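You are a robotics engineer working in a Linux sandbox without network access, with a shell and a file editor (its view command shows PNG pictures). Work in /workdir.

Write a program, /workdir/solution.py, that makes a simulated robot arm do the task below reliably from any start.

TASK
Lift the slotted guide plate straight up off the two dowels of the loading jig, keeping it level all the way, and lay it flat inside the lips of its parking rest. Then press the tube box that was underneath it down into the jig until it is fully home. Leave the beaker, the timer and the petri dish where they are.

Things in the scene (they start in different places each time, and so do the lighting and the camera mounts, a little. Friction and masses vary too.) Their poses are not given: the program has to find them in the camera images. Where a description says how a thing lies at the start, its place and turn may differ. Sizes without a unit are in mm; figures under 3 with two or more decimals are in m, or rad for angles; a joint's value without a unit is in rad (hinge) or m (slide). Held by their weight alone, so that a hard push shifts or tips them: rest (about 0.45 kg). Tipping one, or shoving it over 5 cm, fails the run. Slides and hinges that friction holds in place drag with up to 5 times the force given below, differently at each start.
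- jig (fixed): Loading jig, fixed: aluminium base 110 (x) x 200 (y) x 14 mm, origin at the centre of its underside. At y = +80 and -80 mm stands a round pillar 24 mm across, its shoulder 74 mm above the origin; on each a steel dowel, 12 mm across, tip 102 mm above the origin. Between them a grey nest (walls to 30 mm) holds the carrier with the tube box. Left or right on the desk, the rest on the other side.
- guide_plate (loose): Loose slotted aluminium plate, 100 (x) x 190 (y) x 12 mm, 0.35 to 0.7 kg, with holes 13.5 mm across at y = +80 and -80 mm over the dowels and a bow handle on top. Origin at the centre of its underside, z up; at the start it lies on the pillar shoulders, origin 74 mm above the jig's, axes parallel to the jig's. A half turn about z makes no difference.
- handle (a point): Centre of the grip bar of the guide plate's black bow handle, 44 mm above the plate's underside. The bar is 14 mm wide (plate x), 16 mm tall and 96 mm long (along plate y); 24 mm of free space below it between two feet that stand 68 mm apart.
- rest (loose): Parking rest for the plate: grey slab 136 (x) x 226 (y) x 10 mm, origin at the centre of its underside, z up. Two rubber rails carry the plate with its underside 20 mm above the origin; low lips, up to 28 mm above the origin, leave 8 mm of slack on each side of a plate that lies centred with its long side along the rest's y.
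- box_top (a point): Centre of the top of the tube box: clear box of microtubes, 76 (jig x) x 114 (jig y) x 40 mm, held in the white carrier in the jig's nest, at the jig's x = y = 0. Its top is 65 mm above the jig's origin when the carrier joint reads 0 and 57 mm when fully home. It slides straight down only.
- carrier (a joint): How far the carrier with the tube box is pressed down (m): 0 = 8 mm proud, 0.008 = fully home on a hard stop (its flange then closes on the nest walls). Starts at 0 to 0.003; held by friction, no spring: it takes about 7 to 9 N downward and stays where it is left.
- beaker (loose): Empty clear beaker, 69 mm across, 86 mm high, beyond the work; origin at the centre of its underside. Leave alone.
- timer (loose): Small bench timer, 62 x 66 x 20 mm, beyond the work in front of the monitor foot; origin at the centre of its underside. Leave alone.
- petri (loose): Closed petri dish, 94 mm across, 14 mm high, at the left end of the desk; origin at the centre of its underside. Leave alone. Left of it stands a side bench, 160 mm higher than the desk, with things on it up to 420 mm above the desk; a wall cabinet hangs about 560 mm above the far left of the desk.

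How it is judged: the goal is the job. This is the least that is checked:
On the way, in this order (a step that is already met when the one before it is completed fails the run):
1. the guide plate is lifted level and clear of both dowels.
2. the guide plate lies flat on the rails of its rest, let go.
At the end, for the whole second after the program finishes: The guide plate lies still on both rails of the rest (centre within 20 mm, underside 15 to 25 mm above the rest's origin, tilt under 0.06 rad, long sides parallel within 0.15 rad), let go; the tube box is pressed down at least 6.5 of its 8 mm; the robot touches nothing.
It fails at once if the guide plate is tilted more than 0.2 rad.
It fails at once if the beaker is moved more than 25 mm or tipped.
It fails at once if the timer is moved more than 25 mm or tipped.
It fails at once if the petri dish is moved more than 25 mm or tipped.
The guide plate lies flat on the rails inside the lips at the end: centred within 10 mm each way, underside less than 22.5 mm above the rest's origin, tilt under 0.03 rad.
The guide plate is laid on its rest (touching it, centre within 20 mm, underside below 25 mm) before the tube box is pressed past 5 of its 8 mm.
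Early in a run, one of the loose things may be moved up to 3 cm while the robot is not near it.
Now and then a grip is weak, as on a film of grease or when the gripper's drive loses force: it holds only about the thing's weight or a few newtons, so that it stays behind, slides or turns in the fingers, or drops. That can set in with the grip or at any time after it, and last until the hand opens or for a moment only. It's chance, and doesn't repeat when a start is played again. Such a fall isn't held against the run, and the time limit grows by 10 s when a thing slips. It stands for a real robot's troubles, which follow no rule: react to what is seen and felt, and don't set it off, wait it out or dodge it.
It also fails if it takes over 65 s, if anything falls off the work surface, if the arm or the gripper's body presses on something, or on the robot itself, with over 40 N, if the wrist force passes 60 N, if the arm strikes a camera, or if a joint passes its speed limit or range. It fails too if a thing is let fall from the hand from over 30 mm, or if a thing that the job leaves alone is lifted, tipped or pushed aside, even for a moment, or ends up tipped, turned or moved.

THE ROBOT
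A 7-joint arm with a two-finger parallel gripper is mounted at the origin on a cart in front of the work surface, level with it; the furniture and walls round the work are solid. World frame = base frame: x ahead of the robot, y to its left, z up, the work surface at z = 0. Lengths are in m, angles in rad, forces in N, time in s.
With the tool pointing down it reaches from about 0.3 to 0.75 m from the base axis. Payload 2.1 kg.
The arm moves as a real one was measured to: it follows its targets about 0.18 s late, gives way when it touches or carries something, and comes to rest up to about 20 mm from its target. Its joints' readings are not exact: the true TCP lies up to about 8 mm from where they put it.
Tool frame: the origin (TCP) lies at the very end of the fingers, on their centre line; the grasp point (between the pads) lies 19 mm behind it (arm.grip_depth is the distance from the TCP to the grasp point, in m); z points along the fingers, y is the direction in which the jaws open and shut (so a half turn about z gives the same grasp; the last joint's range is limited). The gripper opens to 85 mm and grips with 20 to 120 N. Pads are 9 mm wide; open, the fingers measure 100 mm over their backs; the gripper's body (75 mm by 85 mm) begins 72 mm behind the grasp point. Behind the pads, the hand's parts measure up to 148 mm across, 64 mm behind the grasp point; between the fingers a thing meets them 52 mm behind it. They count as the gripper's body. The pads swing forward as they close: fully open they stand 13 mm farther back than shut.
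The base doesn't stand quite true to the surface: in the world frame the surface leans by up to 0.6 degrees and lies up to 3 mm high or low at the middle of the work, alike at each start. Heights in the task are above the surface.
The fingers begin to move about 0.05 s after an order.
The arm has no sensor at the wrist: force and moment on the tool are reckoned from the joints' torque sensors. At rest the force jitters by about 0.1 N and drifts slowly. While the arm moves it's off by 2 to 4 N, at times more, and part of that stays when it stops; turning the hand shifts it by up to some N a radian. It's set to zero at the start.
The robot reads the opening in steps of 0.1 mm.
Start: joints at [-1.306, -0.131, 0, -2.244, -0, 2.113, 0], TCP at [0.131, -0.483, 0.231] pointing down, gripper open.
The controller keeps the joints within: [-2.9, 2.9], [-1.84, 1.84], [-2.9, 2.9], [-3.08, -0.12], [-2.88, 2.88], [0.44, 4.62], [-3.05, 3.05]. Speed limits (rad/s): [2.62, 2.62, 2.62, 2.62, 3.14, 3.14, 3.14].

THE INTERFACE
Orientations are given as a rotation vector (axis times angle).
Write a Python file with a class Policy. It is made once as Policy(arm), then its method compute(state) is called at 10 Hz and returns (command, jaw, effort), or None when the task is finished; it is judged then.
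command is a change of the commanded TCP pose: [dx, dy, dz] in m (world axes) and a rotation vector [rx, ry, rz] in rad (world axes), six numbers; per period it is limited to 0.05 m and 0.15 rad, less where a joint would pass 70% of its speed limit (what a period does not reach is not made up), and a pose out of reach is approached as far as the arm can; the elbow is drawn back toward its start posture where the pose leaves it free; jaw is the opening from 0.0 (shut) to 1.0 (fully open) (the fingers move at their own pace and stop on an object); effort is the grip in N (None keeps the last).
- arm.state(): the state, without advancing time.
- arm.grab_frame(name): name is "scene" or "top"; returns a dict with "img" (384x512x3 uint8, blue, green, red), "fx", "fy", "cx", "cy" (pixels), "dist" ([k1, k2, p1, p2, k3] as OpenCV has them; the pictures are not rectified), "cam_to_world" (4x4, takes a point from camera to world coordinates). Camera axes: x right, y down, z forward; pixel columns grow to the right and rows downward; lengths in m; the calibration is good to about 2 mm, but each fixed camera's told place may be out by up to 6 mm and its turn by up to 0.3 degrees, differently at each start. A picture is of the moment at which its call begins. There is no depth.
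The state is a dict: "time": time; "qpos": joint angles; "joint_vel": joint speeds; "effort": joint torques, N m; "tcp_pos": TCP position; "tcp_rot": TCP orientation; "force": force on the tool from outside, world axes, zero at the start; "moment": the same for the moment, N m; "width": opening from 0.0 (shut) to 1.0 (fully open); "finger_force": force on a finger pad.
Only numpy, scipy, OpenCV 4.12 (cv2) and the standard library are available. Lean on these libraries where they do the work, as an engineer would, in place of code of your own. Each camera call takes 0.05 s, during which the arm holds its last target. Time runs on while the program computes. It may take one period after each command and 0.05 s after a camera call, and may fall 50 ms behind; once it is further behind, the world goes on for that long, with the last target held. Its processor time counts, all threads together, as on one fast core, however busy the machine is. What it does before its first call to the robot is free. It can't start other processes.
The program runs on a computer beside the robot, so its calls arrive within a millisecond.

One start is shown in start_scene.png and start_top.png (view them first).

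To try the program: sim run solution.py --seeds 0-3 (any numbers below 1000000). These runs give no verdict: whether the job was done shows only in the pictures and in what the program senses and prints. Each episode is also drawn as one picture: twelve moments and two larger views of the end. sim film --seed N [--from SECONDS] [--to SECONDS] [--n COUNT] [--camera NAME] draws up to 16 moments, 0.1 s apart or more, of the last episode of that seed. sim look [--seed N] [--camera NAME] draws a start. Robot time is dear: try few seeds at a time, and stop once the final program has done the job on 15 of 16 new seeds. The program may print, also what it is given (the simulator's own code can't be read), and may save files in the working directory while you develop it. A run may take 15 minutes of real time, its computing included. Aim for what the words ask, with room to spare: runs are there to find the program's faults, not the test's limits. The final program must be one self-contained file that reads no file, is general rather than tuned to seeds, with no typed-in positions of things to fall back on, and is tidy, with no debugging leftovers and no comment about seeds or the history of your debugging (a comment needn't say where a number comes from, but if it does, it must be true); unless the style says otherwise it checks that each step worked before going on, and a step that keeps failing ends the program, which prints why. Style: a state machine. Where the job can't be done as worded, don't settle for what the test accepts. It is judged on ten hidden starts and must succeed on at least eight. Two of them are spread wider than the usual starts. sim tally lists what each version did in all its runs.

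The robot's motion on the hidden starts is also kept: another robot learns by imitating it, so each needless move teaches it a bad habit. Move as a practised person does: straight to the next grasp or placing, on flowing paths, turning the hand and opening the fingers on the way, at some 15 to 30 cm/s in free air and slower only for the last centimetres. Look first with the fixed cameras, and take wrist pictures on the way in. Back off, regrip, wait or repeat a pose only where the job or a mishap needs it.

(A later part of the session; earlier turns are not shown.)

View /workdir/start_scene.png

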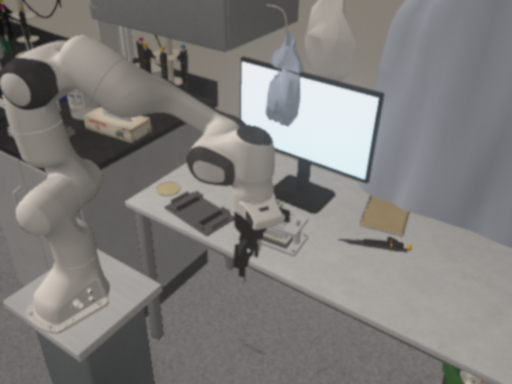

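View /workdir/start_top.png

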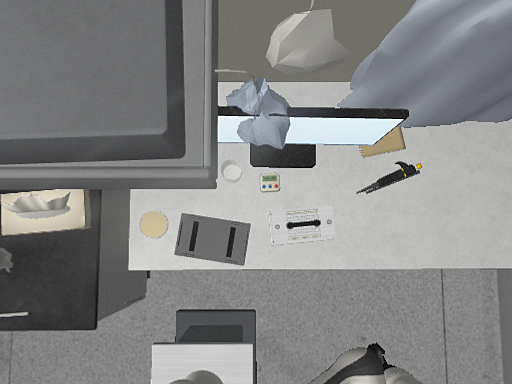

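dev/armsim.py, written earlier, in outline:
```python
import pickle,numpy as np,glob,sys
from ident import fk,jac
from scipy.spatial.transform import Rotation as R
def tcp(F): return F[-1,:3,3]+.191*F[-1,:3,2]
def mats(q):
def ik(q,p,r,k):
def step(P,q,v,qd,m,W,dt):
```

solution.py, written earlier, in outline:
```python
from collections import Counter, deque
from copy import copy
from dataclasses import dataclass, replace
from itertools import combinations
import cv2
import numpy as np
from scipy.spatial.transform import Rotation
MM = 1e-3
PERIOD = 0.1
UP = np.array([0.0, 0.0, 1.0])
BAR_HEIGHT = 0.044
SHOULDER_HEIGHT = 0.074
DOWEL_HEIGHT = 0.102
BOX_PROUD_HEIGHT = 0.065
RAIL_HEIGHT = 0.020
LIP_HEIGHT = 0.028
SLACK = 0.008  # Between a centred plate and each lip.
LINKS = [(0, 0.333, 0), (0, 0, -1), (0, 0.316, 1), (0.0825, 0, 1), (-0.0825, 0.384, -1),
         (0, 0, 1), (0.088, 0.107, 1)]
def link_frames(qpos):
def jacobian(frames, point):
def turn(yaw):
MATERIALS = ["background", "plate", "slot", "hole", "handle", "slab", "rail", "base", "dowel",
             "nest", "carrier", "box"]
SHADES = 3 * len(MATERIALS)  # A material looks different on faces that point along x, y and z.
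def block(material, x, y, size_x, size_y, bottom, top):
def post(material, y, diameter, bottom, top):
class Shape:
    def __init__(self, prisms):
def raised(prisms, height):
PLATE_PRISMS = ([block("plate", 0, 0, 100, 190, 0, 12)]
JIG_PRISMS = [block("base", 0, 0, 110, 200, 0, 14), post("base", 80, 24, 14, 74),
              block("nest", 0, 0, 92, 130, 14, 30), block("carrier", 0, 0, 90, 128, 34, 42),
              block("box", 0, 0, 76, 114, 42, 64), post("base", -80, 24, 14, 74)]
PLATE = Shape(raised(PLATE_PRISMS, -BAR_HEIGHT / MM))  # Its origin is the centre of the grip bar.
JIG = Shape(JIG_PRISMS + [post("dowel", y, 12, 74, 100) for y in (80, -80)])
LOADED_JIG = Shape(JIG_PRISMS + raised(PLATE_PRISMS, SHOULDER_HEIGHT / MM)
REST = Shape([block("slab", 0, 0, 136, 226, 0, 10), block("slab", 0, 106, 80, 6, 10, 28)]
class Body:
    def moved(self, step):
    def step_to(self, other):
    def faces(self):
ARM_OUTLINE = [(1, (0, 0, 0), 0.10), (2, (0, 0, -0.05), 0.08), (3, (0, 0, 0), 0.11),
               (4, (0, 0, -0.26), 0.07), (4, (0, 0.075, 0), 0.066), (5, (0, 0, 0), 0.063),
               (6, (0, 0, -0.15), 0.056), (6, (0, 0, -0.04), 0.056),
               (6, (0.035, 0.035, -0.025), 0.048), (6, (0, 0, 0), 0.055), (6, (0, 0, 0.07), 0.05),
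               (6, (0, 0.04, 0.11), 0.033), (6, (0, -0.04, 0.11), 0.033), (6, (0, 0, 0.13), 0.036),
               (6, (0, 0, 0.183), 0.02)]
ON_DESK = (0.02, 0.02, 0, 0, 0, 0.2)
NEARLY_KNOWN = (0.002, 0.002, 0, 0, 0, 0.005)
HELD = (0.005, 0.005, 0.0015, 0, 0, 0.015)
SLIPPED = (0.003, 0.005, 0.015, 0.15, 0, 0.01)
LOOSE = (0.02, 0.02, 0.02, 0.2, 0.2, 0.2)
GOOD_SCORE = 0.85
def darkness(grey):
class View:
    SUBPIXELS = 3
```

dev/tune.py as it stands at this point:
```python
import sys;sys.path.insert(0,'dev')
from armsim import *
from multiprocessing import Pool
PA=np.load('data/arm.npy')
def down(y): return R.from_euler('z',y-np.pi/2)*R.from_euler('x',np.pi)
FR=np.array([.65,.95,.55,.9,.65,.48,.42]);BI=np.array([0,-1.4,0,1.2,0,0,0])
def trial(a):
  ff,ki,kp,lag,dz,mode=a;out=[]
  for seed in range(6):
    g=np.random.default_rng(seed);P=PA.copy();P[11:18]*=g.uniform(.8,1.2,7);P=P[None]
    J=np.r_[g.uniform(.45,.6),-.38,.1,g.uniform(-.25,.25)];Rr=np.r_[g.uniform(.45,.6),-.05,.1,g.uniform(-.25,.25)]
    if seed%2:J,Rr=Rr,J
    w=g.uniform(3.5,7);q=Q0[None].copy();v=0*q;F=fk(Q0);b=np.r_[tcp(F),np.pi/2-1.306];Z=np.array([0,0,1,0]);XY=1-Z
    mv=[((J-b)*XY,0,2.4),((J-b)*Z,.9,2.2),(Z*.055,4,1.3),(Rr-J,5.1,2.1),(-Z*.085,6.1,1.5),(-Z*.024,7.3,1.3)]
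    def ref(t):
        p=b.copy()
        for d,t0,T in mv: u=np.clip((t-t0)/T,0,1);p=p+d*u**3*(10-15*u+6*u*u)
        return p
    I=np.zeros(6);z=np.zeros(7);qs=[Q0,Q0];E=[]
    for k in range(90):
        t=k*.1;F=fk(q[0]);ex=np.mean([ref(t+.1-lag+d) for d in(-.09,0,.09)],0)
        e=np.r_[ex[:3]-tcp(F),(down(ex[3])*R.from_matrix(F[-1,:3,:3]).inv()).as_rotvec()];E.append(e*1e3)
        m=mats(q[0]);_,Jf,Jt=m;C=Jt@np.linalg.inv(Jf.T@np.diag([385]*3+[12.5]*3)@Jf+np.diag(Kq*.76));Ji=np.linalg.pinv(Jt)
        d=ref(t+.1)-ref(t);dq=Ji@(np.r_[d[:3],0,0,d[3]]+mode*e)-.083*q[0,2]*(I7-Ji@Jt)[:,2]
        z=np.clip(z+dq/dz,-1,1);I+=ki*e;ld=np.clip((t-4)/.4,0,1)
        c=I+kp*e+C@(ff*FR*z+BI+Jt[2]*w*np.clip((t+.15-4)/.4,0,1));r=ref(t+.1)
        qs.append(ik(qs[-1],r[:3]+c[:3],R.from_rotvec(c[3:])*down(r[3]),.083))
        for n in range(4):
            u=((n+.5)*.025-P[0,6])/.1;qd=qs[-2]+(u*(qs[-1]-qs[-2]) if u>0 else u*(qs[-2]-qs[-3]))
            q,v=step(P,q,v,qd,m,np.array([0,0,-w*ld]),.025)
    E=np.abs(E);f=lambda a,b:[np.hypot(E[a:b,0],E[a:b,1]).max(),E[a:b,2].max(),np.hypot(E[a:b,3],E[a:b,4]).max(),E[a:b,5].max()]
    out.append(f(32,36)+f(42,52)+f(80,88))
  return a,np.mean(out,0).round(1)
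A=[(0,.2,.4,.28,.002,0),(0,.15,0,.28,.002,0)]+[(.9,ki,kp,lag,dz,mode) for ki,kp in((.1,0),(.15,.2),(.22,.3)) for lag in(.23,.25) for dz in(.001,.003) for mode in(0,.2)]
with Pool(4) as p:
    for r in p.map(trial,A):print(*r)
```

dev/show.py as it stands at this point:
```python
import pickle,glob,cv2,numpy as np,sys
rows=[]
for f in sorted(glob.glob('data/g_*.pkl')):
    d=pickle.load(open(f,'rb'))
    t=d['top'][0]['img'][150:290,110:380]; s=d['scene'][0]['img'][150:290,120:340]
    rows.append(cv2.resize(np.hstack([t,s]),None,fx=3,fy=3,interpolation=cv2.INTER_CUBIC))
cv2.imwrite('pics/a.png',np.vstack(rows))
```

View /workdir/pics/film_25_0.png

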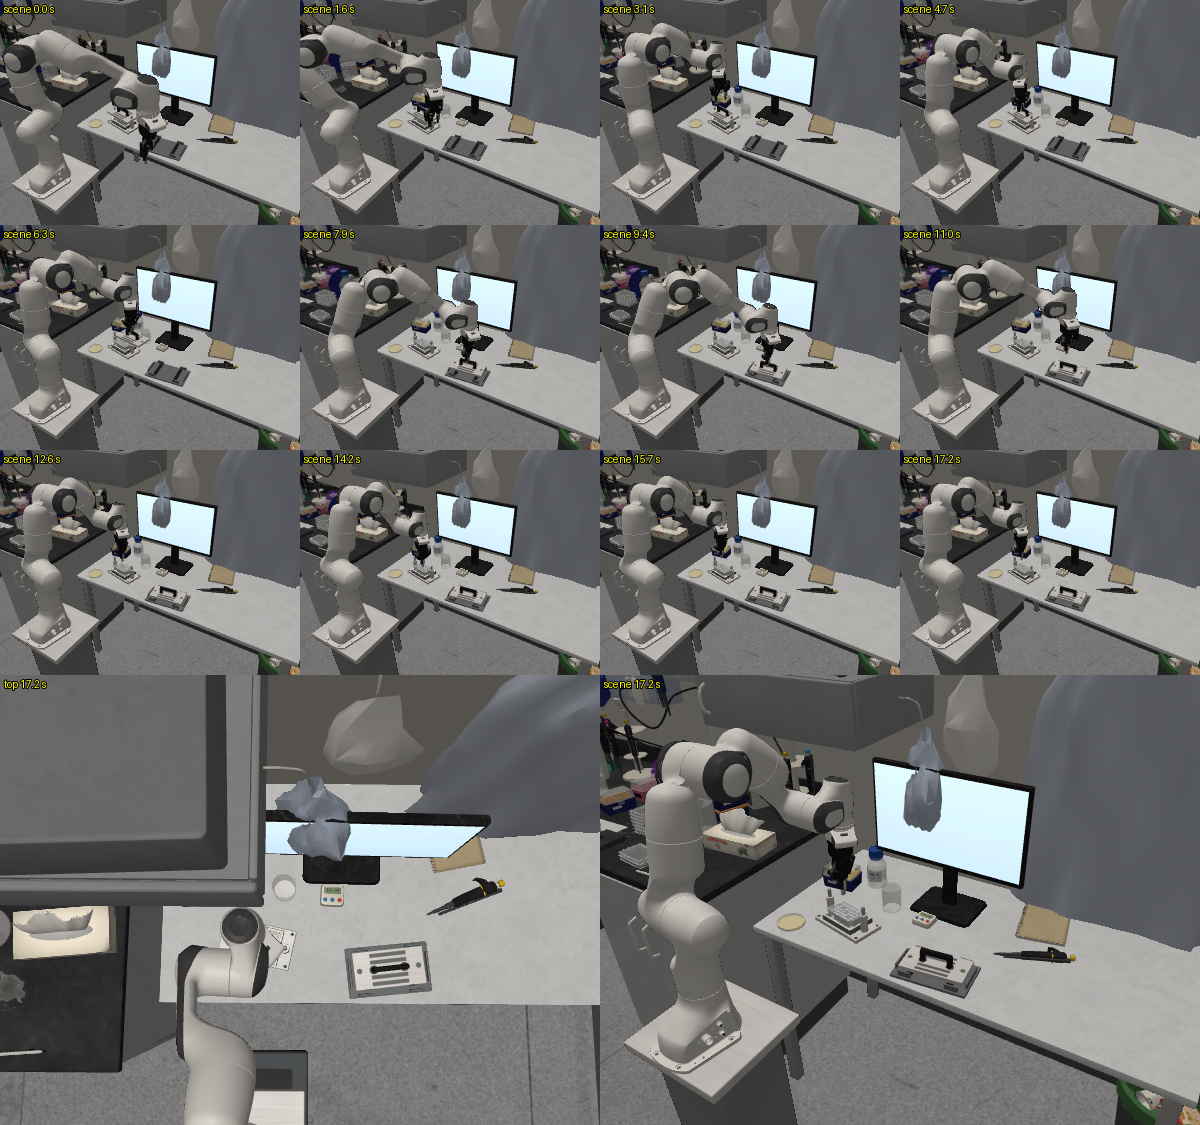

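```bash
cd /workdir; cat > dev/refit.py <<'E'
import sys;sys.path.insert(0,'dev');sys.path.insert(0,'.')
from armsim import *
import solution as S
from multiprocessing import Pool
PA=np.load('data/arm.npy')
def trial(a):
  ki,kp,lag,al,az,ff,soft=a;out=[]
  class H(S.Hand):
    INTEGRAL_GAIN=ki;PROPORTIONAL_GAIN=kp;LAG=lag;FRICTION=S.Hand.FRICTION*ff;pv=np.zeros(6)
    def span_for(s,c): return max(super().span_for(c),min(1.6,soft*np.sqrt(np.linalg.norm(c[:3]))))
    def deflection(s,m):
        r=[]
        c=s.clock
        for d in(-.1,0,.1): s.clock=c+d;r.append(s.reference())
        s.clock=c
        return super().deflection(m)+(r[0]-2*r[1]+r[2])*[al,al,az,0,0,0]
  for seed in range(4):
    g=np.random.default_rng(seed);P=PA.copy();P[11:18]*=g.uniform(.75,1.15,7);P=P[None]
    J=np.r_[g.uniform(.45,.6),-.38,.1,0,0,g.uniform(-.25,.25)];Rr=np.r_[g.uniform(.45,.6),-.05,.1,0,0,g.uniform(-.25,.25)]
    if seed%2:J,Rr=Rr,J
    w=g.uniform(3.5,7);q=Q0[None].copy();v=0*q
    def st(t):F=fk(q[0]);return dict(time=t,qpos=q[0],tcp_pos=tcp(F),tcp_rot=R.from_matrix(F[-1,:3,:3]).as_rotvec(),force=np.zeros(3),width=1)
    h=H(st(0));qs=[Q0,Q0];E=[];V=S.VERTICAL
    T=h.stroke(J+.06*V-h.goal);T=h.stroke(-.06*V,delay=T-.7);k0=round(T*10)+3;kc=999
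    for k in range(130):
        h.sense(st(k*.1));j=k-k0-4
        if j==0:h.stroke(.052*V,1.3)
        if j>=0:h.load=min(h.load+1.3,5.2)
        if j==10:h.travel(Rr-.028*V);kc=k+round(h.time_left*10)
        if k>=kc-3:h.creep_down(.028)
        if k>kc+10:break
        h.command(k*.1);t,*pp=np.transpose(h.history);E.append(1e3*S.pose_difference(np.array([np.interp(k*.1+.1-lag,t,p) for p in pp]),h.pose))
        m=mats(q[0]);qs.append(ik(qs[-1],h.commanded[:3],R.from_rotvec(h.commanded[3:])*S.DOWN,.083))
        for n in range(4):
            u=((n+.5)*.025-P[0,6])/.1;qd=qs[-2]+(u*(qs[-1]-qs[-2]) if u>0 else u*(qs[-2]-qs[-3]))
            q,v=step(P,q,v,qd,m,np.array([0,0,-w*np.clip((j-1)/4,0,1)]),.025)
    E=np.abs(E);f=lambda a,b:[np.hypot(E[a:b,0],E[a:b,1]).max(),E[a:b,2].max(),np.hypot(E[a:b,3],E[a:b,4]).max()/4]
    out.append(f(k0-3,k0+3)+f(k0+8,k0+18)+f(kc,kc+5)+f(kc+5,kc+10))
  return np.mean(out,0)
if __name__=='__main__':
  print(trial((.2,.3,.265,0,0,1,0)))
  m=np.array([.17,.2,.265,.3,.5,.9]);sd=np.array([.05,.15,.015,.3,.3,.15]);g=np.random.default_rng(0)
  with Pool(4) as p:
    for it in range(6):
        A=m+sd*g.normal(size=(32,6));r=np.array(p.map(trial,[(*a,5) for a in A]));i=np.argsort(r.sum(1))[:8];m=A[i].mean(0);sd=.5*sd+.5*A[i].std(0);print(m,r[i].mean(0).round(1))
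E
time OMP_NUM_THREADS=1 python3 dev/refit.py
cat > dev/tv3.py <<'E'
import sys,pickle,glob;sys.path.insert(0,'.')
from solution import *
np.set_printoptions(suppress=True,linewidth=200,precision=1)
T=[]
for fn in sorted(glob.glob('data/d_*'))[1:]:
    L,F=pickle.load(open(fn,'rb'));l=L[-1];B=lambda s,p:Body(s,p[:3],Rotation.from_rotvec(p[3:]))
    top=View('top',F[-2][3],F[-2][2]['qpos']);sc=View('scene',F[-1][3],F[-1][2]['qpos'],l['sr']);rest=B(REST,l['rest'])
    p=l['plate'].copy();p[2:5]=.064,0,0;p=B(PLATE,p)
    a=fit([top],p,ON_DESK,[rest]);b=fit([sc],a[0],ON_DESK,[rest]);print(rest.step_to(a[0])*1e3,a[0].step_to(b[0])*1e3,a[1],b[1])
    w=sc.window(rest,8);c=sc.paint([rest,a[0]],w);C=np.array([sc.develop(c,np.arange(SHADES)==s).ravel() for s in range(SHADES)]);g=sc.image[w];m=C[0]<.99
    v=np.linalg.lstsq(C.T[m],g.ravel()[m],rcond=1e-3)[0];print(v.reshape(-1,3)[:7].tolist());im=(v@C).reshape(g.shape)
    o=np.hstack([g,im,128+3*(g-im)]);T.append(cv2.resize(o,(1800,int(1800*o.shape[0]/o.shape[1])),interpolation=cv2.INTER_CUBIC))
cv2.imwrite('pics/a.png',np.vstack(T).clip(0,255).astype('u1'))
d=pickle.load(open('data/g_1799215515284840241.pkl','rb'));top=View('top',d['top'][0],d['state']['qpos']);print('cabinet corner',top.unproject([[110+345/3,150+136/3]],.56)*1e3)
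E
python3 dev/tv3.py
```

View /workdir/pics/a.png

```text
[2.709 8.118 3.538 2.198 3.985 1.453 2.512 6.533 2.089 1.862 5.396 1.199]
[0.185 0.386 0.269 0.14  0.494 0.971] [1.4 2.1 1.5 1.9 3.8 1.8 1.6 2.1 1.4 1.3 3.  1. ]
[ 0.171  0.515  0.269 -0.073  0.357  0.964] [1.5 1.9 1.4 1.7 3.5 1.7 1.5 2.2 1.3 1.2 2.8 1. ]
[ 0.137  0.575  0.28  -0.061  0.44   0.903] [1.3 1.6 1.3 1.8 3.2 1.7 1.1 2.  1.2 1.  2.5 1. ]
[ 0.104  0.642  0.284 -0.125  0.424  0.925] [1.3 1.4 1.2 1.8 3.2 1.6 1.  1.9 1.2 0.9 2.1 1. ]
[ 0.065  0.663  0.284 -0.172  0.316  0.939] [1.1 1.4 1.  1.8 3.  1.6 0.9 1.6 1.2 0.7 1.8 1. ]
[ 0.036  0.671  0.288 -0.257  0.282  0.965] [1.  1.3 0.9 1.8 2.9 1.6 0.9 1.4 1.1 0.7 1.5 1.1]
[-2.8 -1.2 64.   0.   0.  13.8] [  0.2  -0.8   0.    0.    0.  -10.2] 0.9737002516834057 0.9403281474055647
[[212.03843688964844, -5.684341886080802e-14, 0.0], [100.46826934814453, 105.14993286132812, 183.63595581054688], [-5.684341886080802e-14, 4.263256414560601e-14, 111.50410461425781], [4.263256414560601e-14, 0.0, 118.57989501953125], [25.708555221557617, 59.611202239990234, 82.23639678955078], [81.96322631835938, 88.05545806884766, 116.01083374023438], [-18.7164249420166, 104.42449951171875, 0.0]]
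[ 4.   0.7 64.   0.   0.  15.4] [-0.5 -0.5  0.   0.   0.  -1.1] 0.9837016395719693 0.9655984620184063
[[198.7581787109375, 2.842170943040401e-14, 0.0], [108.47773742675781, 109.9260482788086, 194.8216552734375], [1.0658141036401503e-14, -1.4210854715202004e-14, 115.03933715820312], [-3.197442310920451e-14, 1.4210854715202004e-14, 123.45478820800781], [52.2374382019043, 74.77308654785156, 104.10871124267578], [82.51348876953125, 85.88912963867188, 110.7485122680664], [-57.145973205566406, 90.24291229248047, -19.795801162719727]]
[ 1.6 -1.6 64.   0.   0.  15.4] [ 0.5 -1.1  0.   0.   0.  -8. ] 0.9741868623223463 0.9609165189454903
[[224.71578979492188, -2.842170943040401e-14, 0.0], [97.16407775878906, 95.72151947021484, 195.30955505371094], [-1.4210854715202004e-14, -5.684341886080802e-14, 121.42230987548828], [6.8833827526759706e-15, 2.1038726316646716e-14, 112.9093246459961], [29.75565528869629, 49.20460891723633, 102.94569396972656], [84.72154235839844, 74.54882049560547, 117.56475067138672], [-6.28756046295166, 99.79808044433594, 0.0]]
cabinet corner [[577.6 -79.3 560. ]]

real	1m51.016s
user	6m44.602s
sys	0m0.189s
```

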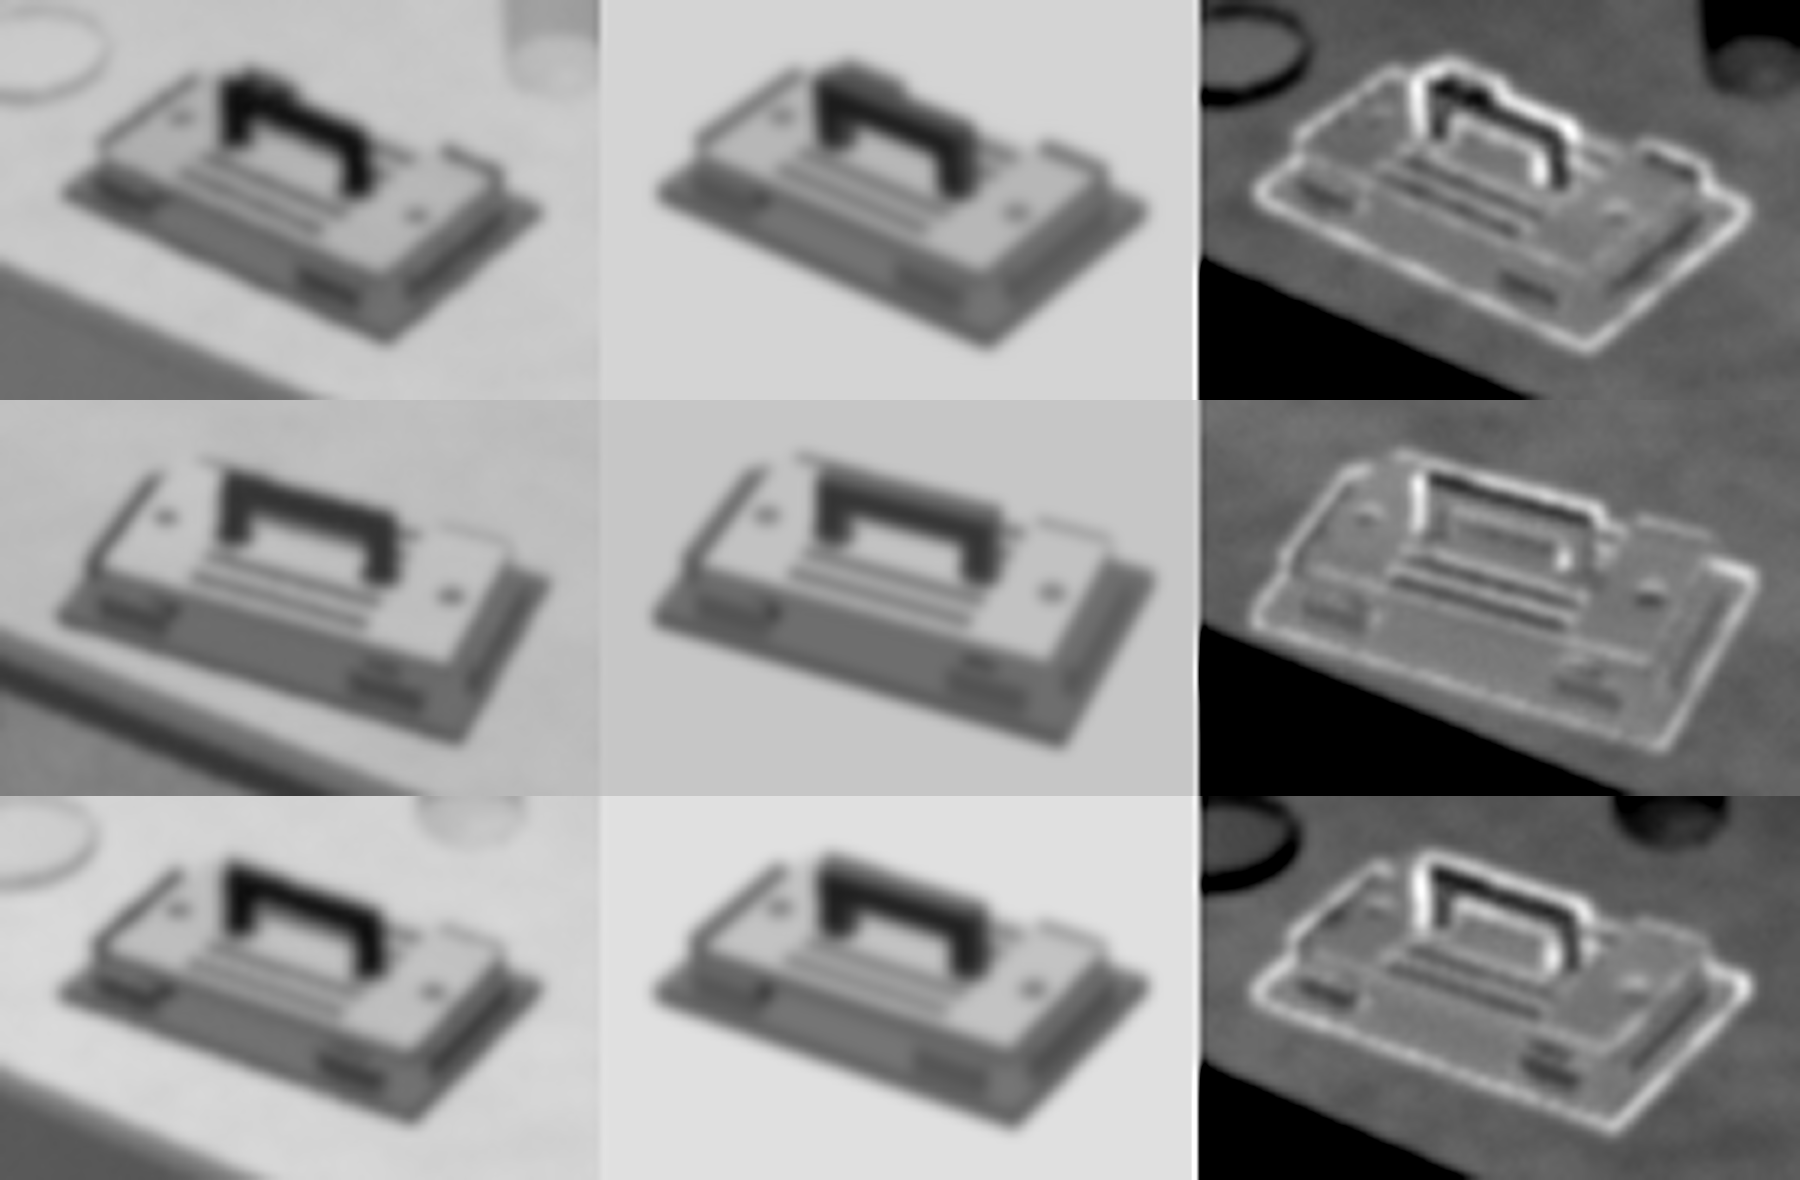

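```bash
cd /workdir; cat > dev/tv4.py <<'E'
import sys,pickle,glob;sys.path.insert(0,'.')
from solution import *
from scipy.optimize import minimize
np.set_printoptions(suppress=True,linewidth=200,precision=1)
def mk(p):
    sh,sw,s1,s2,fd,fh,ld,bw,bl,bb,bt,pt,pb=p
    return Shape(raised([block("plate",0,0,100-sh,190-sh,pb,pt)]+[block("slot",x,0,sw,100,pt,pt) for x in(-s2,-s1,s1,s2)]+[post("hole",y,13.5,pt,pt) for y in(80,-80)]+[post("handle",y,fd,12,fh) for y in(41,-41)]+[post("handle",y,ld,12,40) for y in(41,-41)]+[block("handle",0,0,bw,bl,bb,bt)],-44))
C=[];B=lambda s,p:Body(s,p[:3],Rotation.from_rotvec(p[3:]))
for fn in sorted(glob.glob('data/d_*'))[1:]:
    L,F=pickle.load(open(fn,'rb'));l=L[-1]
    top=View('top',F[-2][3],F[-2][2]['qpos']);sc=View('scene',F[-1][3],F[-1][2]['qpos'],l['sr']);rest=B(REST,l['rest']);jig=B(JIG,l['jig'])
    p=l['plate'].copy();p[2:5]=.064,0,0;p=fit([top],B(PLATE,p),ON_DESK,[rest])[0];C+=[(top,p,[rest]),(sc,p,[rest])]
    st=[x for x in L if x['ph']=='release'][0]['st'];R0=Rotation.from_rotvec(st['tcp_rot'])
    for n,ph,s,f in F:
        if n=='scene' and ph in('lift','carry'):
            R=Rotation.from_rotvec(s['tcp_rot'])*R0.inv();C.append((View(n,f,s['qpos'],l['sr']),Body(PLATE,s['tcp_pos']+R.apply(p.pos-st['tcp_pos']),R*p.rot),[jig,rest]))
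x=np.array([0,9,20,38,21,15,14,14,96,36,52,12,0.])
for it in range(3):
    S=mk(x);print(x,np.array([b.step_to(fit([v],replace(b,shape=S),ON_DESK,bh,10)[0])[[0,1,5]] for v,b,bh in C]).T*1e3,sep='\n')
    D=[(v,fit([v],replace(b,shape=S),(.02,.02,0,0,0,0),bh)[0],bh) for v,b,bh in C]
    def f(x):S=mk(x);return np.mean([1-v.compare(replace(b,shape=S),bh,[])[2] for v,b,bh in D])
    c=f(x);print(c*1000)
    for d in(1.5,1,1,.5):
      for i in range(len(x)):
        for s in(d,-d):
            y=x.copy();y[i]+=s;cy=f(y)
            if cy<c-1e-4:x,c=y,cy
print(x)
E
OMP_NUM_THREADS=1 python3 dev/tv4.py
```

```text
[ 0.  9. 20. 38. 21. 15. 14. 14. 96. 36. 52. 12.  0.]
[[  0.   -0.    5.8  -0.    0.   -0.7  -3.2  -1.3   0.1   0.8   0.9   1.7]
 [  0.   -0.1   4.2   1.    0.1  -0.4   0.6  -0.1   0.   -0.3   1.5   1.1]
 [ -0.7  -2.7 -13.3 -17.8   0.2  -1.1  -9.6 -12.6   0.1  -3.   -8.  -15.2]]
36.975463816028295
[ 1.   9.  20.  38.  19.5 14.  14.  11.5 93.5 37.5 48.5 10.5  0.5]
[[  0.    0.3   6.7   0.5  -0.   -0.1  -2.6  -0.4   0.1   0.3   1.2   2. ]
 [  0.1   0.4   4.6   1.5  -0.1  -0.    1.1   0.    0.1  -0.2   1.5   1.2]
 [ -0.7  -1.5 -12.1 -12.2   0.1  -0.8  -5.9 -14.4   0.1   1.3  -9.5 -12.5]]
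21.978444353626653
[ 0.5  9.  20.  38.  19.5 13.  14.  12.  92.  37.5 47.5 10.5  0.5]
[[  0.    0.3   6.7   0.5  -0.   -0.1  -2.6  -0.3   0.1   0.4   1.4   2.2]
 [  0.2   0.7   4.6   1.7  -0.1   0.    1.2   0.2   0.1  -0.    1.7   1.3]
 [  0.5  -3.6 -10.7 -12.4   0.    0.2  -4.5 -14.6  -0.2   0.8  -7.5 -11.6]]
21.9733922325856
[ 1.5  9.  20.  38.  20.  12.5 14.  12.  90.5 37.5 47.5 10.5 -0.5]
```

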